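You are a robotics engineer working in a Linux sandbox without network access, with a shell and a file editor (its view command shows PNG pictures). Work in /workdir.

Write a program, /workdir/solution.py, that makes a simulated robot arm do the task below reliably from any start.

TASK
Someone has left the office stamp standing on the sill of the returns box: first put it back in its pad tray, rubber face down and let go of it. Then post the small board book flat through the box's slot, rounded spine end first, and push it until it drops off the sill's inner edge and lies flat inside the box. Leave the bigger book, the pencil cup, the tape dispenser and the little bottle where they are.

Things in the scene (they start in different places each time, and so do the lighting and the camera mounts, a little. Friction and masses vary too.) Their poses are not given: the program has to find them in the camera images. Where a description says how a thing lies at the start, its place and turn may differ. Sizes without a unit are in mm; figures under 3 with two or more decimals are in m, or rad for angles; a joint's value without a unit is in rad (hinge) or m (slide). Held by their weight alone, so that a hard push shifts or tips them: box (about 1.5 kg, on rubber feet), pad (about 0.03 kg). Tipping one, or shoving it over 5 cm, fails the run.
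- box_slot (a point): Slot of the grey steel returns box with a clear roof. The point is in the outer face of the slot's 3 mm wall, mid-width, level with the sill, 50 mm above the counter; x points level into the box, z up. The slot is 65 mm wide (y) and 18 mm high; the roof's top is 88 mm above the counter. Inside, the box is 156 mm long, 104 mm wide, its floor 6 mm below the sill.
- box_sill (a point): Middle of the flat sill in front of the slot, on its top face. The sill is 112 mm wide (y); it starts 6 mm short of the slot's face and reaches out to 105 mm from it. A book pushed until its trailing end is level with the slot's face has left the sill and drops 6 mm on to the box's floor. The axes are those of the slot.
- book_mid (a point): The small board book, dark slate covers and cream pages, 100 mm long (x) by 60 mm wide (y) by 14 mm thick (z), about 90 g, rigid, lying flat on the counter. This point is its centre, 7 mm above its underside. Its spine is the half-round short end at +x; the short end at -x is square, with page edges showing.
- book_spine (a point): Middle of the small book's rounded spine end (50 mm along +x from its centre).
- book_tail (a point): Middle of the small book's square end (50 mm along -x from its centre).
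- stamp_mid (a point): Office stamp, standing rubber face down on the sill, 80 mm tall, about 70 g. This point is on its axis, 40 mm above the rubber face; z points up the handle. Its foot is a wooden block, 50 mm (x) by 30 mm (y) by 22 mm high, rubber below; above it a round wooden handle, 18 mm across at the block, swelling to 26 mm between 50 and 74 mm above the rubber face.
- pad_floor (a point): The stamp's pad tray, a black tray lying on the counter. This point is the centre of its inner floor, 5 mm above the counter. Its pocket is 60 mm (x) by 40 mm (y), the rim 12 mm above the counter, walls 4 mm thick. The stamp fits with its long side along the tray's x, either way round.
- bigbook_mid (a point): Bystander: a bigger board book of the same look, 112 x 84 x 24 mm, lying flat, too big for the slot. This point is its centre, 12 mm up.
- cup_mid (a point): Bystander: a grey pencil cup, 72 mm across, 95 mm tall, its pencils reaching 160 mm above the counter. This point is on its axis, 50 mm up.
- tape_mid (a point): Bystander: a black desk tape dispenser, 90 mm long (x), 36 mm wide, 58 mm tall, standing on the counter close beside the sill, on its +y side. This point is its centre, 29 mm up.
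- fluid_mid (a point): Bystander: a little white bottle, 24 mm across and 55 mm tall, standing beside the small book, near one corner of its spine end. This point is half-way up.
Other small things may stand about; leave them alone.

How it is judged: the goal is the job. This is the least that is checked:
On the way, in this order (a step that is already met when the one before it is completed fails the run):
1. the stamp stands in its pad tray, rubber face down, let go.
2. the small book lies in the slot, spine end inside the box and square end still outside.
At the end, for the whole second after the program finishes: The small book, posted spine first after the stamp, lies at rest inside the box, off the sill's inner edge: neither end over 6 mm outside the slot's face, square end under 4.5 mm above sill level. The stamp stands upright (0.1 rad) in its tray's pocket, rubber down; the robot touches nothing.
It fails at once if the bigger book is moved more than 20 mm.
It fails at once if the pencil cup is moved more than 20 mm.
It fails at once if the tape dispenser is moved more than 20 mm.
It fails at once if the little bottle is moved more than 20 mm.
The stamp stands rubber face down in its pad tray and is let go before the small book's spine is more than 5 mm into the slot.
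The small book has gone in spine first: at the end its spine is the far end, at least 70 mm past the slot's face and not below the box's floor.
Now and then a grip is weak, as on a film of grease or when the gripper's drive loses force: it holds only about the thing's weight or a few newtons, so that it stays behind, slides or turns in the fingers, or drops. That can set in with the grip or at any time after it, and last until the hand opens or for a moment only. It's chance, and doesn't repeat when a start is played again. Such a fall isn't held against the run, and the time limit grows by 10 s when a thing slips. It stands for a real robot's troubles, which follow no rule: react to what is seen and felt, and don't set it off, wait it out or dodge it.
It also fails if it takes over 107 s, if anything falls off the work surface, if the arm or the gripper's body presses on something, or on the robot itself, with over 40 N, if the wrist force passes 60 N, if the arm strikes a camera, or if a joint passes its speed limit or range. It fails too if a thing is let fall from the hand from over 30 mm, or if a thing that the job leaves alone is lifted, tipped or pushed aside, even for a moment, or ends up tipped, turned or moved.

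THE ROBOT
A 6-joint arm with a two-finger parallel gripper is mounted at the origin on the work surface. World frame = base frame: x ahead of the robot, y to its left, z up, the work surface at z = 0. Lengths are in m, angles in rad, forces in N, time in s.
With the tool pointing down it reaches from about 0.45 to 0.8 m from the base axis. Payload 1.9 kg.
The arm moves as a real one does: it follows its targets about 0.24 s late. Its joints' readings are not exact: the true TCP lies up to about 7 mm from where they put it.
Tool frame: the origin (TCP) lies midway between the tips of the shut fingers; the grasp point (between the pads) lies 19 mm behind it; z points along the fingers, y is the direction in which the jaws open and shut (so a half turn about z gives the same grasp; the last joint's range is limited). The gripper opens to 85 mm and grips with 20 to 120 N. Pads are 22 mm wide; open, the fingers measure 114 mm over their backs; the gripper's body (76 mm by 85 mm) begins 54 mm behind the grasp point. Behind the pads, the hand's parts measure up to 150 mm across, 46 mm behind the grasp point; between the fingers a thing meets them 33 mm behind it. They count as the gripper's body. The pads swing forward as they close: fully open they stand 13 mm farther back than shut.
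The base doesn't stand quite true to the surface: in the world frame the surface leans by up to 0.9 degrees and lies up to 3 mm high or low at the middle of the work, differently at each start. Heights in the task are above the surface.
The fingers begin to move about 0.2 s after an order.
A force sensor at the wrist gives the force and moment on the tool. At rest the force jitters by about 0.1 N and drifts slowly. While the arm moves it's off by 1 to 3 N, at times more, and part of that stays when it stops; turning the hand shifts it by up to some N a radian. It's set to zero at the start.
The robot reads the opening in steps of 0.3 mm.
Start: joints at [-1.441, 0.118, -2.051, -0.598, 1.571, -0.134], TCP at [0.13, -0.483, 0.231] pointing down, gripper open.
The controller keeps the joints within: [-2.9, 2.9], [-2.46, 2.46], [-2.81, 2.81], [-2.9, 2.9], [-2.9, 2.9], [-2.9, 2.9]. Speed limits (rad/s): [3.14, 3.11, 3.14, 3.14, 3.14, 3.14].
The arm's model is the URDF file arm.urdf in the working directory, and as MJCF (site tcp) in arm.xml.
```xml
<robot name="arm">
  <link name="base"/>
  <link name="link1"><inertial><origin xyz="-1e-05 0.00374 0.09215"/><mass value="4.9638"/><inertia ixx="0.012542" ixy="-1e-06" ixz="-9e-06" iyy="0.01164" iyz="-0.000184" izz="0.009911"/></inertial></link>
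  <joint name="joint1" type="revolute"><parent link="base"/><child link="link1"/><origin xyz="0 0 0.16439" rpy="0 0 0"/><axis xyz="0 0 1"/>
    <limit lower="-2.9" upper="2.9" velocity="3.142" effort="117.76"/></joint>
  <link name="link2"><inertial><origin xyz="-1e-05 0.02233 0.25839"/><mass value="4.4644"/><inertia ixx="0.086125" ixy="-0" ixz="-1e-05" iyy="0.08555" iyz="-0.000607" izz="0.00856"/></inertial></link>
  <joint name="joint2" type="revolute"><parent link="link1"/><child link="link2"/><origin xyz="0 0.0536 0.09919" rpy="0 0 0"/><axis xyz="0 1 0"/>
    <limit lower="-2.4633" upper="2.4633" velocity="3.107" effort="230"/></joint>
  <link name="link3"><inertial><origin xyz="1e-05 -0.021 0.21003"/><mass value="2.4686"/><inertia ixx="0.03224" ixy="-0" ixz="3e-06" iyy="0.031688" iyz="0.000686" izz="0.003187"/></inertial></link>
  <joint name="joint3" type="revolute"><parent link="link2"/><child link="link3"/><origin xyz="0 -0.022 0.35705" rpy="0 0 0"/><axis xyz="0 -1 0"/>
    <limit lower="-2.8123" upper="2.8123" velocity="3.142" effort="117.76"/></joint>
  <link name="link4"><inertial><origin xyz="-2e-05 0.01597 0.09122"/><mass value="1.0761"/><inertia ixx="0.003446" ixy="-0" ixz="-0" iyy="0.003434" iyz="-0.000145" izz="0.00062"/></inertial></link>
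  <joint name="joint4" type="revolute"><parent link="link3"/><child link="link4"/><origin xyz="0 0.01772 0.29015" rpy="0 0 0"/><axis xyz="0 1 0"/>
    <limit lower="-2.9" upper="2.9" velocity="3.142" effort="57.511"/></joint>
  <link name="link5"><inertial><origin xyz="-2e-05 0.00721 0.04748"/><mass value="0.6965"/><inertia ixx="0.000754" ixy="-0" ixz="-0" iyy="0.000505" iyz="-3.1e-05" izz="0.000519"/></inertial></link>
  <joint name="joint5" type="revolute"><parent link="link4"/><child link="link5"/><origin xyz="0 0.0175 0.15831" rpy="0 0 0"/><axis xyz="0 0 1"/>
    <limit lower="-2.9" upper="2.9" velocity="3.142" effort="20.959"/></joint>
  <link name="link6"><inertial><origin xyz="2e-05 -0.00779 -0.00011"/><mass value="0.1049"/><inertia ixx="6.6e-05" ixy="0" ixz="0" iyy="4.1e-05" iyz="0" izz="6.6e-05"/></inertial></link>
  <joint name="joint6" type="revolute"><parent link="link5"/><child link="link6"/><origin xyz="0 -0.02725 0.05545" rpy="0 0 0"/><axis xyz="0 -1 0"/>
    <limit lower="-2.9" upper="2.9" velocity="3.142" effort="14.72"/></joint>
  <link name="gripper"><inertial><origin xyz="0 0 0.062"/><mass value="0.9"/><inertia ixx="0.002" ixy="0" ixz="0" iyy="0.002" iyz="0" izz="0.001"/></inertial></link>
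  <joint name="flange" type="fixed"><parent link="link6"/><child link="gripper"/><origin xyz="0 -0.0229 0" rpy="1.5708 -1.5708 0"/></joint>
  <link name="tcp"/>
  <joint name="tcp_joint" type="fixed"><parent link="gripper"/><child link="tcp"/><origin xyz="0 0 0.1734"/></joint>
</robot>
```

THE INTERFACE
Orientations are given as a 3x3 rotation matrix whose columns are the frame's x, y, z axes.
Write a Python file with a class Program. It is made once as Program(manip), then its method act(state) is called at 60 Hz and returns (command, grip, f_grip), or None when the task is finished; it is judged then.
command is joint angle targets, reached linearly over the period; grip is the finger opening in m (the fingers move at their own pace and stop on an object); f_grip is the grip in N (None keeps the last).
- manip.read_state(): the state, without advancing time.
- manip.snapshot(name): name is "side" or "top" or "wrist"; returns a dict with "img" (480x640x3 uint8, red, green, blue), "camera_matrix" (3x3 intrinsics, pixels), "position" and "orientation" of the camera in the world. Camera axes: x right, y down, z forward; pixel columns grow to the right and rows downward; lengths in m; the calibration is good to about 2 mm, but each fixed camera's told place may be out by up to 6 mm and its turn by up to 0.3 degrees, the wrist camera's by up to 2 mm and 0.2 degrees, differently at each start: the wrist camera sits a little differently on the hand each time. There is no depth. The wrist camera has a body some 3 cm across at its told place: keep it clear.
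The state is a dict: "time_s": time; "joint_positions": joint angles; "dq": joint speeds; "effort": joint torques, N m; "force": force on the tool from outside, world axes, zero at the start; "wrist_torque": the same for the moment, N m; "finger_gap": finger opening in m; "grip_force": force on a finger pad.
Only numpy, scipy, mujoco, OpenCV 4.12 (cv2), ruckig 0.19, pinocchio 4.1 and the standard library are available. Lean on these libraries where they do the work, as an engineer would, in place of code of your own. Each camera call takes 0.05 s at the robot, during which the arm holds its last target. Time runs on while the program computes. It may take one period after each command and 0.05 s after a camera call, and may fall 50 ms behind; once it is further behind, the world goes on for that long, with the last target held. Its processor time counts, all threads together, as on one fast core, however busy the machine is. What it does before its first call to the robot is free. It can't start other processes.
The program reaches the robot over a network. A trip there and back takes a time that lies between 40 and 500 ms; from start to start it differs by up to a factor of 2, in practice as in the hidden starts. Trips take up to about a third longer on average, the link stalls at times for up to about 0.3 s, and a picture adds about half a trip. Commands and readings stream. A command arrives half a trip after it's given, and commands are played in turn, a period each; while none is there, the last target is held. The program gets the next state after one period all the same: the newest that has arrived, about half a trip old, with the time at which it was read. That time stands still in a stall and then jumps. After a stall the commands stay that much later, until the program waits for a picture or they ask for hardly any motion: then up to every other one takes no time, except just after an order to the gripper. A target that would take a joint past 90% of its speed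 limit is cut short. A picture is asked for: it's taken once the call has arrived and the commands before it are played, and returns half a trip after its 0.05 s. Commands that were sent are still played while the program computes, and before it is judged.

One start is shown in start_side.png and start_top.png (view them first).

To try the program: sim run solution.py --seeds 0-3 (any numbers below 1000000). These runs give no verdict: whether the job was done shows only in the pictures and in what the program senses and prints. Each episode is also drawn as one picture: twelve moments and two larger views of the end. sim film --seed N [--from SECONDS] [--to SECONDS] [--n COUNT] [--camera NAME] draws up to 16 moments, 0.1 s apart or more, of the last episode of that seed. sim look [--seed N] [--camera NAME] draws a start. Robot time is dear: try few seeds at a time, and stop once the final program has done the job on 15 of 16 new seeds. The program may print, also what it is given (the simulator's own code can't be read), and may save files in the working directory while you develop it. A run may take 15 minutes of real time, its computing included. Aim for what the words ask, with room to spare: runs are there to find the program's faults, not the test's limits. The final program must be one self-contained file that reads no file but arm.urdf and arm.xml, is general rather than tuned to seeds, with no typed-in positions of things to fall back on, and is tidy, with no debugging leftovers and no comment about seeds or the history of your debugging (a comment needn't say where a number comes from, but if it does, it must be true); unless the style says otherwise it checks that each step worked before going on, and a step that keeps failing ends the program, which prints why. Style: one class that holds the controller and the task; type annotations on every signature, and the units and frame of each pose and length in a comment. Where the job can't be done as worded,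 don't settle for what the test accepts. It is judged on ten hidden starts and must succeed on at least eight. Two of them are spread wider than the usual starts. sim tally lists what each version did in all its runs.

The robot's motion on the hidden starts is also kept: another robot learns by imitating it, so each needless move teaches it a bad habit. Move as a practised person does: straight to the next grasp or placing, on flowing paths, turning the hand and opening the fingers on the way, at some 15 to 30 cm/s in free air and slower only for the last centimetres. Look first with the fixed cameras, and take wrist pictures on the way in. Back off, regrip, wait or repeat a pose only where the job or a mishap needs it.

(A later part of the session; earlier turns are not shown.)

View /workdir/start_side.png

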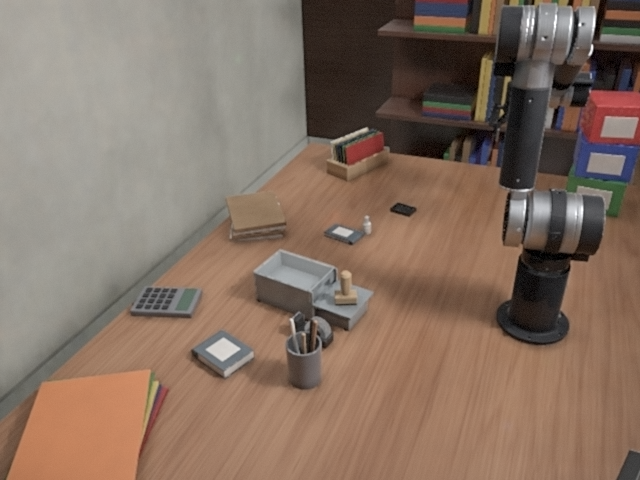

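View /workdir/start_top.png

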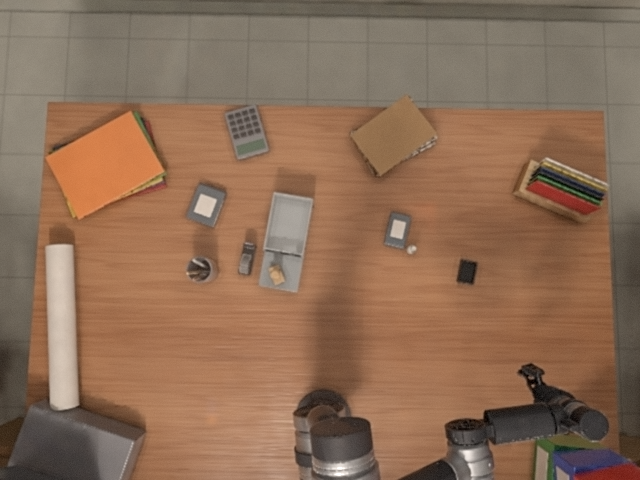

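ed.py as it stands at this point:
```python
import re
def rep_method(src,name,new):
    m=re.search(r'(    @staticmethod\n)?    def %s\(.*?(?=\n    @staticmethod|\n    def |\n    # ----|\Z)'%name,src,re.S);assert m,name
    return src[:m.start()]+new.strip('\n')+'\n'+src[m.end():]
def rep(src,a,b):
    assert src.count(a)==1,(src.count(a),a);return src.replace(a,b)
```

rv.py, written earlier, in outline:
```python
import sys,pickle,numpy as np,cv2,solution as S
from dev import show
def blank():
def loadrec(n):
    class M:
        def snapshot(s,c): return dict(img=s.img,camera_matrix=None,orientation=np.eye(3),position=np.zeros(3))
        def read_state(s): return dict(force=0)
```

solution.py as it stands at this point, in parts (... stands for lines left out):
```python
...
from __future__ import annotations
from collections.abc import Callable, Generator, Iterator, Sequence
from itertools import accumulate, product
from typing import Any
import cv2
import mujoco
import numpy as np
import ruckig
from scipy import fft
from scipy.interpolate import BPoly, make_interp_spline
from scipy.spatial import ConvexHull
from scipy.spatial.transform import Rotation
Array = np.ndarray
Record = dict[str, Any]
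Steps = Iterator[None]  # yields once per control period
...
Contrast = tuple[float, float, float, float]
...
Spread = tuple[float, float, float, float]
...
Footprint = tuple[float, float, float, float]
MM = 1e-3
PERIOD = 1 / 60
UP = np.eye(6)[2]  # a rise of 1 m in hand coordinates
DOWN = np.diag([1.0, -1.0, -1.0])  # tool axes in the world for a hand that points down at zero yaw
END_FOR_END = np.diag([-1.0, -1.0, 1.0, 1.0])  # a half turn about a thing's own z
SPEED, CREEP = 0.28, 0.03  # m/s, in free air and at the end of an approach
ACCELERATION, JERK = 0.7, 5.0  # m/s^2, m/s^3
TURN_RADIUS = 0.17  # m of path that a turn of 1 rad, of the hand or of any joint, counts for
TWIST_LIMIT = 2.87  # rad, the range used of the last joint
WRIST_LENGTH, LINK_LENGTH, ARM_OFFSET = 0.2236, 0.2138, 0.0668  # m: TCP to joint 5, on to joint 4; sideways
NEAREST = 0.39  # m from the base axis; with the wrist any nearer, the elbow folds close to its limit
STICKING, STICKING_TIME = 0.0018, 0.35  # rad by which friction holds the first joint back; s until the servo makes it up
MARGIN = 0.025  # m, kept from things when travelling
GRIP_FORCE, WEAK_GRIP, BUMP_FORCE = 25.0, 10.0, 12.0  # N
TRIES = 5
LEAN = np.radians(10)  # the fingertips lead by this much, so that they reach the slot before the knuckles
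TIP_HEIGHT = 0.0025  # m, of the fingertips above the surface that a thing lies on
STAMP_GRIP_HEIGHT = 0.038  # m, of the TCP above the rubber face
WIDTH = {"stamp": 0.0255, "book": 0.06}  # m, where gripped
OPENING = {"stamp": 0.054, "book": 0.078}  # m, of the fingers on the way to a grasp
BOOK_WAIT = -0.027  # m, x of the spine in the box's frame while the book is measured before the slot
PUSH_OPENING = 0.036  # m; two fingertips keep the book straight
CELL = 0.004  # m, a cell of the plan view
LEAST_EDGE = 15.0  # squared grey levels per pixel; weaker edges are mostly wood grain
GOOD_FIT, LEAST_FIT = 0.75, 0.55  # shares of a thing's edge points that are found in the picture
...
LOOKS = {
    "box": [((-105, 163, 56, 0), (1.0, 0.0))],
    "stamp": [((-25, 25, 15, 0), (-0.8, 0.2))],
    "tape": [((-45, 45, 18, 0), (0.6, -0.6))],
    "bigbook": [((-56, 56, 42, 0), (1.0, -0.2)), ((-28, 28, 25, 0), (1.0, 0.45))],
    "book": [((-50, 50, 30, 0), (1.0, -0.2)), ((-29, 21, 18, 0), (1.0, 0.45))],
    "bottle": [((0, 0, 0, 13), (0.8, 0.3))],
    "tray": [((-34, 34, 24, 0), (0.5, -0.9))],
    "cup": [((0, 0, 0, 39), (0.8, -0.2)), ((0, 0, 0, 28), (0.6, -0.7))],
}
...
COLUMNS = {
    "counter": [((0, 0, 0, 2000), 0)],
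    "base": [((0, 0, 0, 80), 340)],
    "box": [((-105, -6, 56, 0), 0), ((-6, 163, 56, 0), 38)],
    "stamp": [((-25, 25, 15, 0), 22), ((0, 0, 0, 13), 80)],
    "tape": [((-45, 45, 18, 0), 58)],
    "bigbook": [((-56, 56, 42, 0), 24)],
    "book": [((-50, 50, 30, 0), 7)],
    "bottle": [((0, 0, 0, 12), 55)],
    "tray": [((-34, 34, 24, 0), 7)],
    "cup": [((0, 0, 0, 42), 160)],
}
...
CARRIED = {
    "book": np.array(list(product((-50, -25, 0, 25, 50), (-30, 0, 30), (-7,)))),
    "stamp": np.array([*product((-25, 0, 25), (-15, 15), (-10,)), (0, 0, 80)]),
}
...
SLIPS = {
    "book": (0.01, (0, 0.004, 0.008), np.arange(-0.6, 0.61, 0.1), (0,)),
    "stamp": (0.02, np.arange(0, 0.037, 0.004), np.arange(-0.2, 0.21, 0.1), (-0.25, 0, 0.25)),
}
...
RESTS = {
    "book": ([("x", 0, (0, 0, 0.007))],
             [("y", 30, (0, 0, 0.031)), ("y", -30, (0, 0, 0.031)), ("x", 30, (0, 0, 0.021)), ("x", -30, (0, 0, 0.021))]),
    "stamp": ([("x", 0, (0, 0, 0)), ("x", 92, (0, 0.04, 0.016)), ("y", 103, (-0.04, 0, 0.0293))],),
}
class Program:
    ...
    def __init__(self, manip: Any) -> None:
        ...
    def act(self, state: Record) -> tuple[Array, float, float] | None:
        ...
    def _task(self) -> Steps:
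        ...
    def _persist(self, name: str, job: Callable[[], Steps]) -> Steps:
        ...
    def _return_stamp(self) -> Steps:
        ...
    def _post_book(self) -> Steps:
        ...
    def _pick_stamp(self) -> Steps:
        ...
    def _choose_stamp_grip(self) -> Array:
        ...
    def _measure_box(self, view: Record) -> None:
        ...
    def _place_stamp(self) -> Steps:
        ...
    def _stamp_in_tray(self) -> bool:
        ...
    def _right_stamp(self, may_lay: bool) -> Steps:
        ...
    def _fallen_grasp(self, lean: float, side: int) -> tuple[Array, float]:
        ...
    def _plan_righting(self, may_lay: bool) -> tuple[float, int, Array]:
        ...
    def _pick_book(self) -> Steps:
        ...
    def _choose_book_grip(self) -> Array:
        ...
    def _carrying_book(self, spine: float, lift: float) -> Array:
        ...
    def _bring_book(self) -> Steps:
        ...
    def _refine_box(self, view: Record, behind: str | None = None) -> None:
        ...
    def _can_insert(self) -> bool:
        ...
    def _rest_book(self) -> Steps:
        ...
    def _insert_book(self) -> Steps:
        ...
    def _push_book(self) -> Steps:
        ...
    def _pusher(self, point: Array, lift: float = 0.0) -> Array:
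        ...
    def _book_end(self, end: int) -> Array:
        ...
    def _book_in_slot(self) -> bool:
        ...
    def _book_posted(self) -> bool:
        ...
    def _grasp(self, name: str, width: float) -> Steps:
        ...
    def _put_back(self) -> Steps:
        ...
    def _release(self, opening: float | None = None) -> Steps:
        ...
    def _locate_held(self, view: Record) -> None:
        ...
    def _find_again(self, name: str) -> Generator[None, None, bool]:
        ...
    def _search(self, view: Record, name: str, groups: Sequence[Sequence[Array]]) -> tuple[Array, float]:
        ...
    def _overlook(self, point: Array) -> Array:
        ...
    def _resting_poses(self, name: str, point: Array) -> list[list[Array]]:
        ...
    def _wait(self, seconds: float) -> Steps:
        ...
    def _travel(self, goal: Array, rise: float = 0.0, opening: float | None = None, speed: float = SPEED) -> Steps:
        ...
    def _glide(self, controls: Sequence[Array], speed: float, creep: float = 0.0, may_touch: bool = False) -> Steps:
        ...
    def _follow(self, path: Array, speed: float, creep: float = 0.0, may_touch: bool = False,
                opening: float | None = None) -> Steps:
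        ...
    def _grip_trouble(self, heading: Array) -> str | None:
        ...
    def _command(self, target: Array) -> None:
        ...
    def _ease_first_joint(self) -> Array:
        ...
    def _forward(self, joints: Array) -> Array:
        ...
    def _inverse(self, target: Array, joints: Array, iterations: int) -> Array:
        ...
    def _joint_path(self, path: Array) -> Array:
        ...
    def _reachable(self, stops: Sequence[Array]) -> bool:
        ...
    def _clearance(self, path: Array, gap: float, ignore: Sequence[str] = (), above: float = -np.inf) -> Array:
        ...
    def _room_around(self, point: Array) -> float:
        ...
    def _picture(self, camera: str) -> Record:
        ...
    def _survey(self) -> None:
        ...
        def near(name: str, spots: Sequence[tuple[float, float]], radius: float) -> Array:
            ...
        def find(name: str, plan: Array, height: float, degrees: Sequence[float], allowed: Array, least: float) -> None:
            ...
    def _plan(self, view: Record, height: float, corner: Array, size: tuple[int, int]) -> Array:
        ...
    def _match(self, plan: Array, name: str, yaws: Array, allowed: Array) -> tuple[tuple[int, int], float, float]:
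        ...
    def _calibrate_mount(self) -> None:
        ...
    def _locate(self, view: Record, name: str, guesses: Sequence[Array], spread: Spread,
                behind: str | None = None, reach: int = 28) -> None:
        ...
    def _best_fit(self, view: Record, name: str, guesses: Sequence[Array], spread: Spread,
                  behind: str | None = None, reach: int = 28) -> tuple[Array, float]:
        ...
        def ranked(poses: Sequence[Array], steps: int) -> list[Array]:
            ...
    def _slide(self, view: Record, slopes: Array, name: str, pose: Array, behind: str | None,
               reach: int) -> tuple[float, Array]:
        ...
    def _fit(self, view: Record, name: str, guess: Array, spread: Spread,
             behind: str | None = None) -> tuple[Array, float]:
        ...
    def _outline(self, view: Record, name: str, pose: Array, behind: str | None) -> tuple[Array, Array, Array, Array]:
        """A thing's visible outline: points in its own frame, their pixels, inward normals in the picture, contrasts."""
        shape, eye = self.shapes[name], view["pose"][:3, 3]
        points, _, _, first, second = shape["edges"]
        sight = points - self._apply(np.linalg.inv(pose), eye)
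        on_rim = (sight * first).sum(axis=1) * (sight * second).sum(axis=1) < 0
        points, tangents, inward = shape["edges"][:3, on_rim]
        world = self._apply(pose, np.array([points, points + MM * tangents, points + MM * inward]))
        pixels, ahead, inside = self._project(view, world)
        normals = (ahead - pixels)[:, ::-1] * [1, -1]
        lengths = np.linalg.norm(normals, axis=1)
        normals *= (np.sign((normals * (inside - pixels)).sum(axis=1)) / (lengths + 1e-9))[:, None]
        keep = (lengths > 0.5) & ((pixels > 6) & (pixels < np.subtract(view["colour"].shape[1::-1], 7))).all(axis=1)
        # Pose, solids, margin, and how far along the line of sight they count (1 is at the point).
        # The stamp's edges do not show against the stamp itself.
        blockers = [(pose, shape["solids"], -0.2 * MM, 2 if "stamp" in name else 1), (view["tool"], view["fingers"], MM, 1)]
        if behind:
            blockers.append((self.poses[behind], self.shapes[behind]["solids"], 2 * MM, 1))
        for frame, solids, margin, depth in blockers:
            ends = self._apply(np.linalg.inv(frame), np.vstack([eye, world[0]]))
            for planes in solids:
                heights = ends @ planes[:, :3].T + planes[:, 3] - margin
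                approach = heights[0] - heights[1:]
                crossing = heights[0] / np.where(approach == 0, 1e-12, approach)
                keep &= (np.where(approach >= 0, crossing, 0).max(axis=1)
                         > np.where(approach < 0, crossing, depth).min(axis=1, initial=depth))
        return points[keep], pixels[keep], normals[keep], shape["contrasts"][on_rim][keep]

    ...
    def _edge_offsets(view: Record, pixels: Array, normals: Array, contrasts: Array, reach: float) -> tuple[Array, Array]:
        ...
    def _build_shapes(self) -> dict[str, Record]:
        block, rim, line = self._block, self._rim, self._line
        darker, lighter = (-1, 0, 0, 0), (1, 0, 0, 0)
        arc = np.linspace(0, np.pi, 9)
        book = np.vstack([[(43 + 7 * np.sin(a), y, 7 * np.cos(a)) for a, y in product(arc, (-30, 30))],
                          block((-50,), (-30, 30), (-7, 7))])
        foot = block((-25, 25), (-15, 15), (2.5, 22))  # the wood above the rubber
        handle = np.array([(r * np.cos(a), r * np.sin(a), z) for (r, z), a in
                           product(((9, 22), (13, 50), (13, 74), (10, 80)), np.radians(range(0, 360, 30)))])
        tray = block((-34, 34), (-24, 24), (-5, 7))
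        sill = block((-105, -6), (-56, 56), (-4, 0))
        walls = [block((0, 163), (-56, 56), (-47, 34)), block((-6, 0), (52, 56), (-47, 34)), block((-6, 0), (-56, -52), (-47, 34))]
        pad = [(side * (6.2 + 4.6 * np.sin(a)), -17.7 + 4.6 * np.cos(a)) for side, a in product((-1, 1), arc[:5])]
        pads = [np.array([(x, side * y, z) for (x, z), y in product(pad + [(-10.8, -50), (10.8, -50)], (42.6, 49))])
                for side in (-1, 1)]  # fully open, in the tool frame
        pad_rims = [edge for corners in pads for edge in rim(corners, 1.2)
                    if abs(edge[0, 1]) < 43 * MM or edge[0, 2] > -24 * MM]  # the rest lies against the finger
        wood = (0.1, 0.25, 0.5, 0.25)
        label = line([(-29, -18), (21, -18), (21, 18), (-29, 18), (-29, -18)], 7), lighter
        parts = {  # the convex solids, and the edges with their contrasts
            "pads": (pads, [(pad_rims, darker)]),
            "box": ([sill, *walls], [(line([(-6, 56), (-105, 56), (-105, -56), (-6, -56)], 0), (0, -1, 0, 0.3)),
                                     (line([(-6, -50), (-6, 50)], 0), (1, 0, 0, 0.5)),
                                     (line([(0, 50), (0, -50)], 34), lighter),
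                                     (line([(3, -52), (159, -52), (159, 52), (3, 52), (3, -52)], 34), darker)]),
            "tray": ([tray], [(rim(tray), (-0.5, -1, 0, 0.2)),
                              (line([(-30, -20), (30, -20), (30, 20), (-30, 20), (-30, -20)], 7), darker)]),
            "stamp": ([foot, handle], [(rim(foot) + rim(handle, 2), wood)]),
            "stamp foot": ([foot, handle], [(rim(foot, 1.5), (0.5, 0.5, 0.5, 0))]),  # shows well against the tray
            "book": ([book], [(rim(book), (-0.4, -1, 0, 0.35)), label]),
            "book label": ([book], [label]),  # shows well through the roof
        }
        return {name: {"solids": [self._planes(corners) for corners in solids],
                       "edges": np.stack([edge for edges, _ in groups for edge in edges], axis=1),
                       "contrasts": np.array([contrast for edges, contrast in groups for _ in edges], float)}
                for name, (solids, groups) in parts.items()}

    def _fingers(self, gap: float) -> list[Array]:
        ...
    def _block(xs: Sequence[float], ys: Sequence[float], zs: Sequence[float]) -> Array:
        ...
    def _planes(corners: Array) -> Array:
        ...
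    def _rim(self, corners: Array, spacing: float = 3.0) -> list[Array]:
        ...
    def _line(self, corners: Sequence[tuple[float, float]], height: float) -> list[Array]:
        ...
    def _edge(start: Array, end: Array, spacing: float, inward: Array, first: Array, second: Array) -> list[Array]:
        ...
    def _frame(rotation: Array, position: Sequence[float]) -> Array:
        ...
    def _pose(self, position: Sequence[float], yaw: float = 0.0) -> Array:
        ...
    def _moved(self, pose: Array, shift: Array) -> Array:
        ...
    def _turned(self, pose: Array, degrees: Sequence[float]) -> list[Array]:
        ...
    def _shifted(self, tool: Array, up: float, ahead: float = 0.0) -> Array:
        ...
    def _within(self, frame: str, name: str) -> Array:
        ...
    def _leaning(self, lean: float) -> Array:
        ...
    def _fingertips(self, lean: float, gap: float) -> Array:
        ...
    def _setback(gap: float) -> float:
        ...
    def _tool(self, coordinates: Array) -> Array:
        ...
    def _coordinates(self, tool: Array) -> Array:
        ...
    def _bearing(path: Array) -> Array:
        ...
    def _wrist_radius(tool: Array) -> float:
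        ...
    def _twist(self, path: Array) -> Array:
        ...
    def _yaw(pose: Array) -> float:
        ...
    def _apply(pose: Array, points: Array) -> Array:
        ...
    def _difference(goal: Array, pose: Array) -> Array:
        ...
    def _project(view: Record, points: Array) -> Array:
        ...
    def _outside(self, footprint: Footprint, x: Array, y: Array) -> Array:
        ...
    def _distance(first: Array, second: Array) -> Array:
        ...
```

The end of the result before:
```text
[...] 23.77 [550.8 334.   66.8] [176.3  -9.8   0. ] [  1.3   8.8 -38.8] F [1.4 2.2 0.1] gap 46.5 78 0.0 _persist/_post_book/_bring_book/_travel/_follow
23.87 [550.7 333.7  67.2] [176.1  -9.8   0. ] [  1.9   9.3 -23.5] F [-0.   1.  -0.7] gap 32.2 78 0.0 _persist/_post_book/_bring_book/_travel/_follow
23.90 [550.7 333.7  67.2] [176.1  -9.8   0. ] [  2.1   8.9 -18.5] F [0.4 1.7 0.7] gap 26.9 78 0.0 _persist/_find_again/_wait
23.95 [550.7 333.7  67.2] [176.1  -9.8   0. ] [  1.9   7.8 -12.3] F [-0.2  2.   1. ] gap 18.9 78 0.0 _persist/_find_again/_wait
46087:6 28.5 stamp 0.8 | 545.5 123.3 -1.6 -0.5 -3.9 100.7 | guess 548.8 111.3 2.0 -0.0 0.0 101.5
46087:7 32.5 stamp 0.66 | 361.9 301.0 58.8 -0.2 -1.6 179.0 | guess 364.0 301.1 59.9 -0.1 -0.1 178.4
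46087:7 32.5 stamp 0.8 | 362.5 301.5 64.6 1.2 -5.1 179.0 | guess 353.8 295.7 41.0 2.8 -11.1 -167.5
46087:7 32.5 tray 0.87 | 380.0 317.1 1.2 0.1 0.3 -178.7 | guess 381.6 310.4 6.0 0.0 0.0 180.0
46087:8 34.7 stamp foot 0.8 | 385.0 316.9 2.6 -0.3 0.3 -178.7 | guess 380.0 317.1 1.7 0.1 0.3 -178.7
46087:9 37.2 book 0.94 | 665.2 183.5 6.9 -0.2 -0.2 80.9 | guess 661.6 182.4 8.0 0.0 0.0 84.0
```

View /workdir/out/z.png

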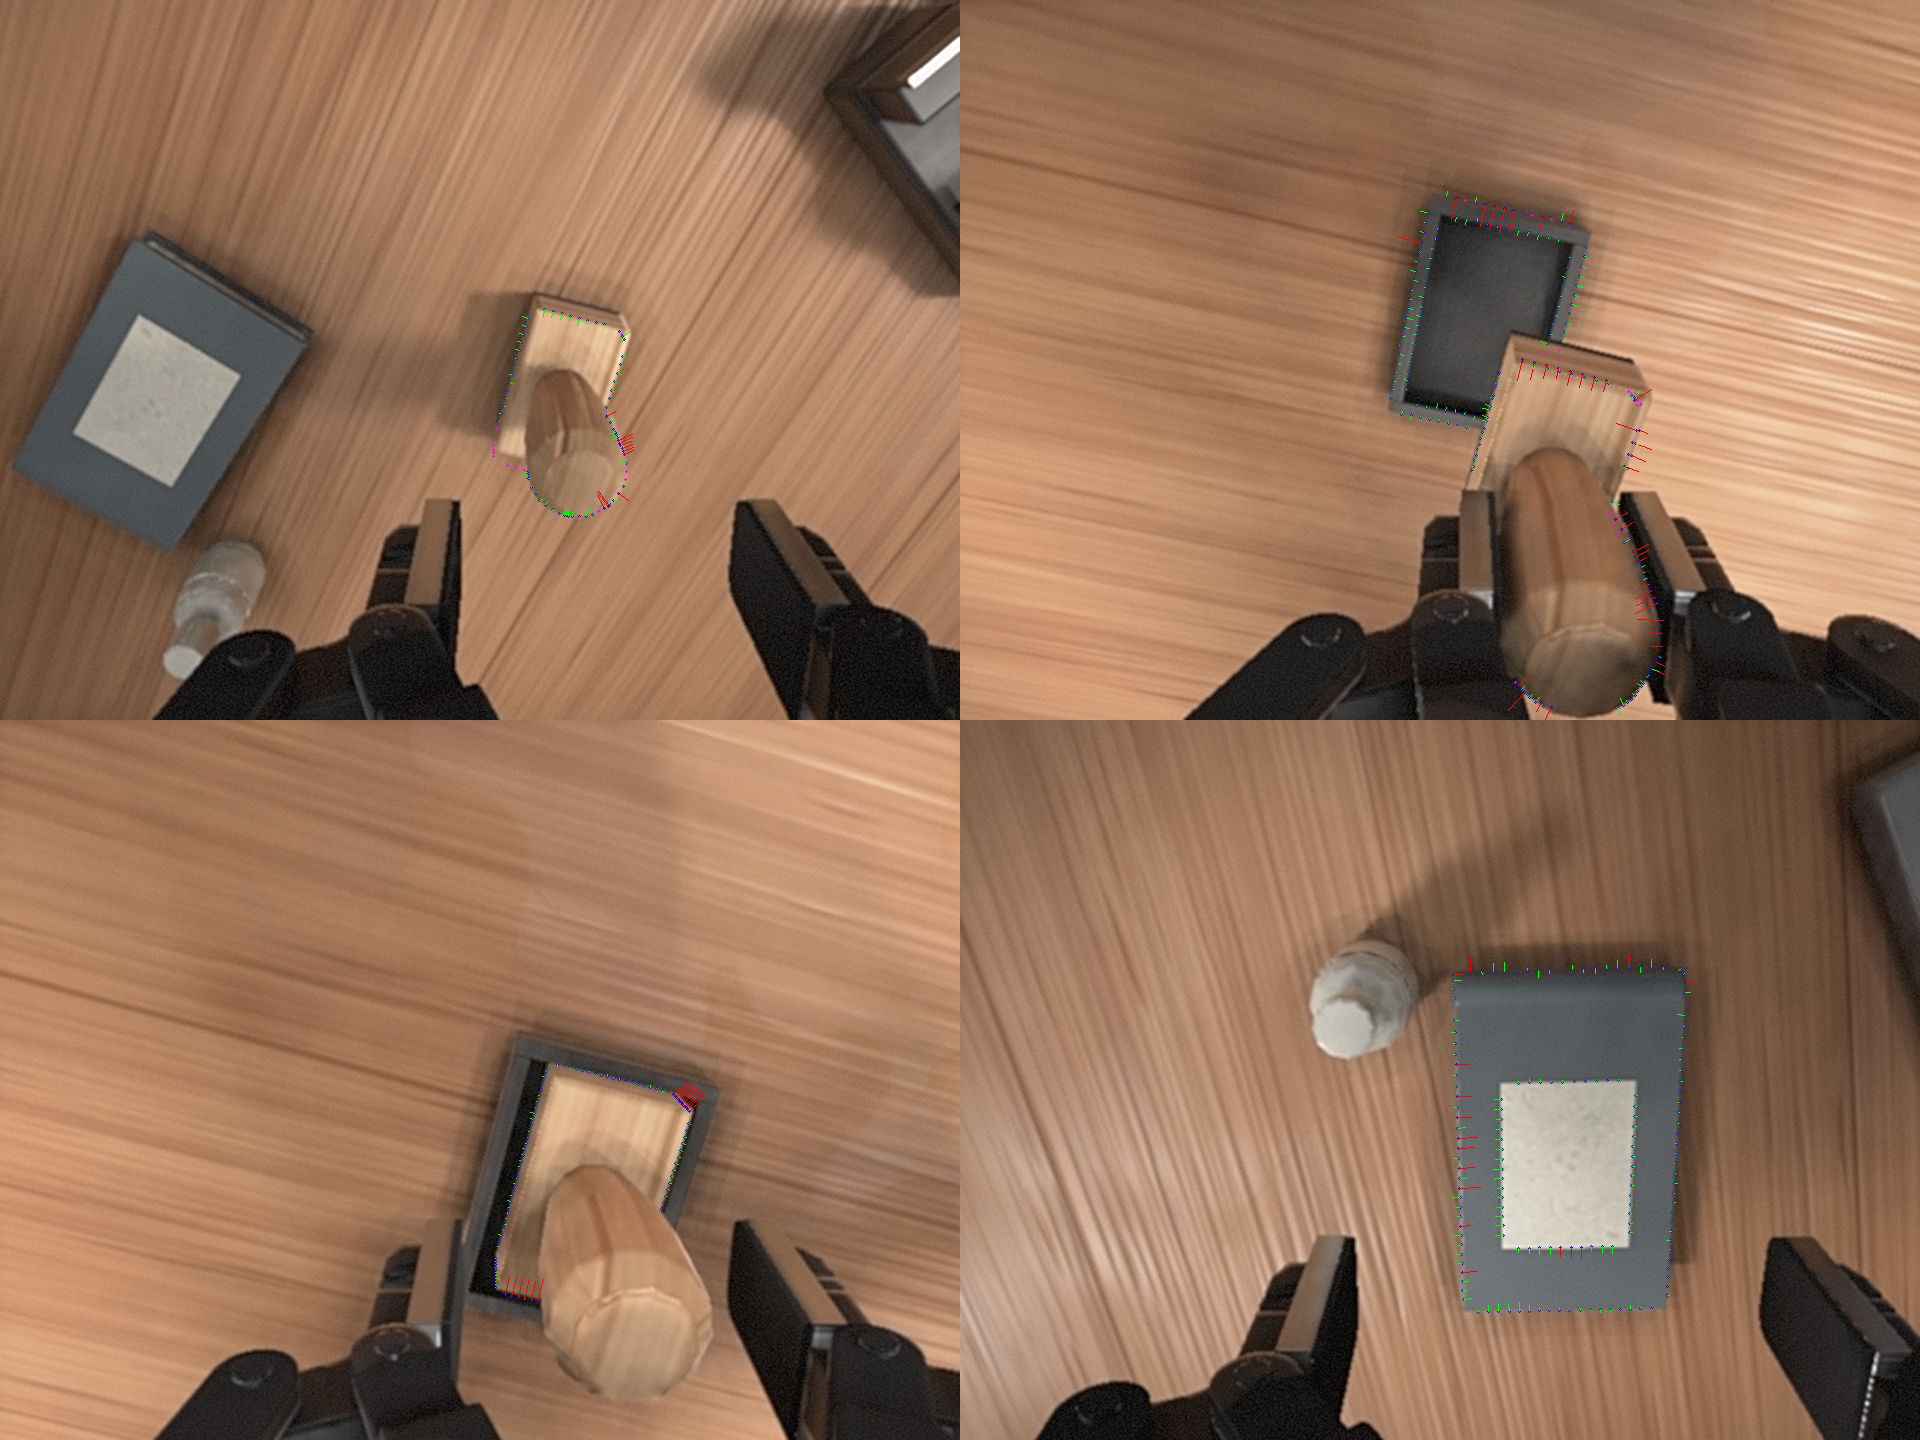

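```bash
cd /workdir && cp solution.py v4.py && python - <<'E'
from ed import *
s=open('solution.py').read()
s=rep(s,'''        # Pose, solids, margin, and how far along the line of sight they count (1 is at the point).
        # The stamp's edges do not show against the stamp itself.
        blockers = [(pose, shape["solids"], -0.2 * MM, 2 if "stamp" in name else 1), (view["tool"], view["fingers"], MM, 1)]
''','''        # Pose, solids, margin, and how far along the line of sight they count (1 is at the point).
        # The stamp's rim does not show against the stamp itself.
        stamp_rim = ("stamp" in name) & (first + second)[on_rim].any(axis=1)
        blockers = [(pose, shape["solids"], -0.2 * MM, 1 + stamp_rim), (view["tool"], view["fingers"], MM, 1)]
''')
s=rep(s,'''                         > np.where(approach < 0, crossing, depth).min(axis=1, initial=depth))''','''                         > np.minimum(np.where(approach < 0, crossing, np.inf).min(axis=1), depth))''')
s=rep(s,'''            "stamp": ([foot, handle], [(rim(foot) + rim(handle, 2), wood)]),''','''            "stamp": ([foot, handle], [(rim(foot) + rim(handle, 2), wood),
                                       (line([(-25, -15), (25, -15), (25, 15), (-25, 15), (-25, -15)], 22), (1, 0, 0, 0.3))]),''')
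open('solution.py','w').write(s)
E
cat > t9.py <<'E'
from rv import *
import glob,v4,os
from scipy.spatial.transform import Rotation as Ro
p=blank();o=v4.Program.__new__(v4.Program);o.shapes=o._build_shapes()
def d(a,b): e=p._difference(a,b);return ' '.join(f'{x:5.1f}' for x in np.r_[e[:3]*1000,np.degrees(e[3:])])
for fn in sorted(glob.glob('rec/*.pkl')):
    n=os.path.basename(fn)[:5];r=loadrec(n)
    for f in r['fits']:
        if f['name']!='stamp' or f.get('reach',0)>40: continue
        v=r['views'][f['k']];out=[]
        for P in(o,p):
            P.poses=f['poses']
            out.append(P._best_fit(v,'stamp',f['guesses'],f['spread'],f['behind'],f['reach']) if 'guesses' in f else P._fit(v,'stamp',f['guess'],f['spread']))
        print(n,f['k'],'best' if 'guesses' in f else 'held',f'{out[0][1]:.2f} {out[1][1]:.2f} | new-old',d(out[1][0],out[0][0]),'| new-guess '+d(out[1][0],f['guess']) if 'guesses' not in f else '')
E
python t9.py
```

```text
01964 2 best 0.94 0.93 | new-old   0.1  -0.0   0.0  -0.0  -0.0   0.2 
01964 3 held 0.33 0.14 | new-old  -0.2  -0.4  -0.2   0.2  -0.1   0.1 | new-guess   0.3   0.2  -0.0  -0.0   0.1   0.8
01964 3 best 0.19 0.53 | new-old  20.9 -18.6 -15.3 -16.6  -9.1   2.0 
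01964 5 best 0.84 0.86 | new-old  -0.0   0.0   0.0   0.1  -0.0   0.0 
01964 6 best 0.93 0.85 | new-old   0.4  -0.1   0.6   1.2   1.1   0.1 
01964 7 best 0.86 0.81 | new-old   0.0  -0.1   0.3  -0.0   0.0   0.0 
01964 8 held 0.94 0.97 | new-old   0.3  -0.2   0.3   0.0  -0.0  -0.2 | new-guess  -0.2  -0.4  -0.2   0.2   1.0  -0.4
17642 2 best 0.91 0.95 | new-old  -0.1   0.0  -0.0   0.0   0.0  -0.3 
17642 3 held 0.98 0.87 | new-old   0.7  -0.0  -0.2  -0.0  -0.7   0.3 | new-guess  -1.1  -0.2  -1.3  -0.1   0.6  -0.5
22340 2 best 0.99 0.96 | new-old   0.2  -0.0   0.1  -0.0  -0.0   0.4 
22340 3 held 0.84 0.88 | new-old   0.1   0.1  -0.1   0.0  -0.1  -0.0 | new-guess  -0.4  -0.2  -0.7  -0.0   0.5   0.2
29430 2 best 0.90 0.92 | new-old   0.5  -0.2   0.0  -0.0   0.0  -0.1 
29430 3 held 0.90 0.95 | new-old  -0.0  -0.2   0.4   0.2  -0.1  -0.0 | new-guess  -0.1  -0.1   0.0   1.2  -0.3  -0.3
29430 4 best 0.79 0.88 | new-old  -1.1  -0.9   2.2   0.7   0.3   0.2 
30371 2 held 1.00 0.96 | new-old   0.0   0.0   0.0  -0.0  -0.0  -0.2 | new-guess   0.0  -0.1   0.0  -0.0   0.0   1.5
30371 3 held 0.82 0.75 | new-old  -0.3   0.7  -0.7  -0.1   0.2  -2.1 | new-guess  -0.2  -0.0  -0.6  -0.3  -0.1  -1.4
30371 4 held 0.71 0.71 | new-old  -0.0   0.1   0.1  -0.0   0.0  -0.1 | new-guess   0.7  -0.7  -1.5  -1.4   0.5   1.6
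35398 2 best 0.95 0.96 | new-old   0.1   0.0   0.0   0.0   0.0  -0.1 
35398 3 held 0.98 0.90 | new-old   0.1   0.0   0.2  -0.2   0.0   0.1 | new-guess  -0.4  -1.1   0.6  -1.7   0.9  -0.3
35398 4 best 0.89 0.89 | new-old   0.1   0.1   0.2  -0.1   0.0   0.0 
36465 2 held 0.97 0.97 | new-old   0.2   0.1   0.1   0.0  -0.0   0.0 | new-guess  -0.1   0.1   0.1   0.0  -0.0  -1.3
36465 3 held 0.94 0.84 | new-old   0.1   0.3  -0.0   0.2  -0.1   0.9 | new-guess  -0.1  -0.2  -1.2  -0.1   0.4  -0.6
36465 4 held 0.87 0.84 | new-old   0.7   0.7   2.8  -0.2   1.3   0.4 | new-guess   0.8  -0.3   0.1  -0.1   0.8   2.6
46087 2 best 0.85 0.91 | new-old   0.2  -0.2   0.0  -0.0   0.0   0.9 
46087 4 best 0.92 0.93 | new-old  -0.4  -0.1   0.3   0.0  -0.4  -0.1 
46087 5 best 0.96 0.89 | new-old   0.4  -0.5  -0.1   2.1   0.4   0.2 
46087 6 best 0.80 0.87 | new-old   1.5  -5.9   2.3  -3.6  -0.3   0.7 
46087 7 held 0.66 0.82 | new-old   4.3   0.1   2.0  -0.4  -1.9   0.2 | new-guess   2.2   0.0   0.9  -0.3  -0.4   0.8
46087 7 best 0.80 0.67 | new-old  -3.1  -1.3  -8.5  -3.4   6.4   1.3 
49616 2 best 0.95 0.94 | new-old   0.0  -0.0   0.0   0.0   0.0   0.1 
49616 3 held 0.87 0.81 | new-old  -0.0   0.0  -0.1   0.0  -0.0  -0.2 | new-guess   0.0  -0.2  -1.1  -0.1   0.1  -0.2
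49616 4 held 1.00 0.95 | new-old   0.2   0.2   0.8   0.1   0.2  -0.0 | new-guess   0.3   0.3   0.9  -0.0   0.1  -0.1
49616 5 best 1.00 0.92 | new-old   0.2   0.3   0.8   0.1   0.2  -0.1 
49616 6 held 0.93 0.87 | new-old   0.0  -0.0  -0.1   0.0   0.0  -0.1 | new-guess  -0.0  -0.4  -0.1  -0.8   0.0  -0.3
61211 2 best 0.94 0.92 | new-old   0.1  -0.0   0.0  -0.0  -0.0  -0.1 
61211 3 held 0.94 0.91 | new-old   0.5  -0.0  -0.2  -0.2  -0.4  -0.4 | new-guess  -0.1  -0.1  -1.4  -0.0   0.1   0.7
61211 4 best 0.87 0.91 | new-old   0.1  -0.1   0.3   0.2   0.0  -0.0 
68620 2 best 1.00 0.95 | new-old   0.1   0.0   0.0   0.0   0.0   0.1 
68620 3 held 0.86 0.82 | new-old   0.9  -0.1   0.8   0.2  -0.1   0.6 | new-guess  -0.1  -0.1  -0.0   0.4   1.0  -0.3
73549 2 best 0.94 0.95 | new-old  -0.6  -0.2   0.0   0.0   0.0  -0.2 
73549 3 held 0.83 0.69 | new-old  -0.7   0.6  -0.2   0.4   0.5   0.1 | new-guess   0.7  -0.5   0.2   0.5  -0.2  -1.0
76887 2 best 0.95 0.78 | new-old  -0.0   0.1   0.0   0.0  -0.0  -0.1 
76887 3 held 0.77 0.83 | new-old   0.1  -0.3   0.4  -1.5  -0.8   0.3 | new-guess  -0.9  -0.3  -2.5  -2.0  -0.7   3.7
76887 4 best 0.65 0.67 | new-old  -0.0   0.1  -0.2  -0.3  -0.7  -0.1 
91228 2 best 0.96 0.94 | new-old   0.0  -0.1   0.0  -0.0   0.0  -0.1 
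91228 3 held 0.86 0.79 | new-old   0.1   0.6  -0.2   0.5  -0.1   0.3 | new-guess   0.4  -0.4   0.3  -1.3  -0.2   0.1
91228 4 best 0.87 0.84 | new-old  -0.3   1.7   1.8   0.1   0.4   0.1 
94698 2 best 0.90 0.80 | new-old   0.4  -0.2   0.0   0.0  -0.0  -0.9 
94698 3 held 0.96 0.96 | new-old   0.1   0.0   0.2   0.1  -0.1  -0.0 | new-guess  -0.7   0.4  -0.3   1.0  -0.3  -0.5
95238 2 best 0.92 0.94 | new-old   0.6   0.0   0.1   0.0  -0.0   0.3 
95238 3 held 0.89 0.92 | new-old   0.7  -0.1   1.3   0.2   0.2  -0.0 | new-guess  -0.3  -0.2   0.5   0.3   1.4   0.3
95238 4 best 0.90 0.92 | new-old   0.2   0.1   0.6   0.3   0.1   0.4
```

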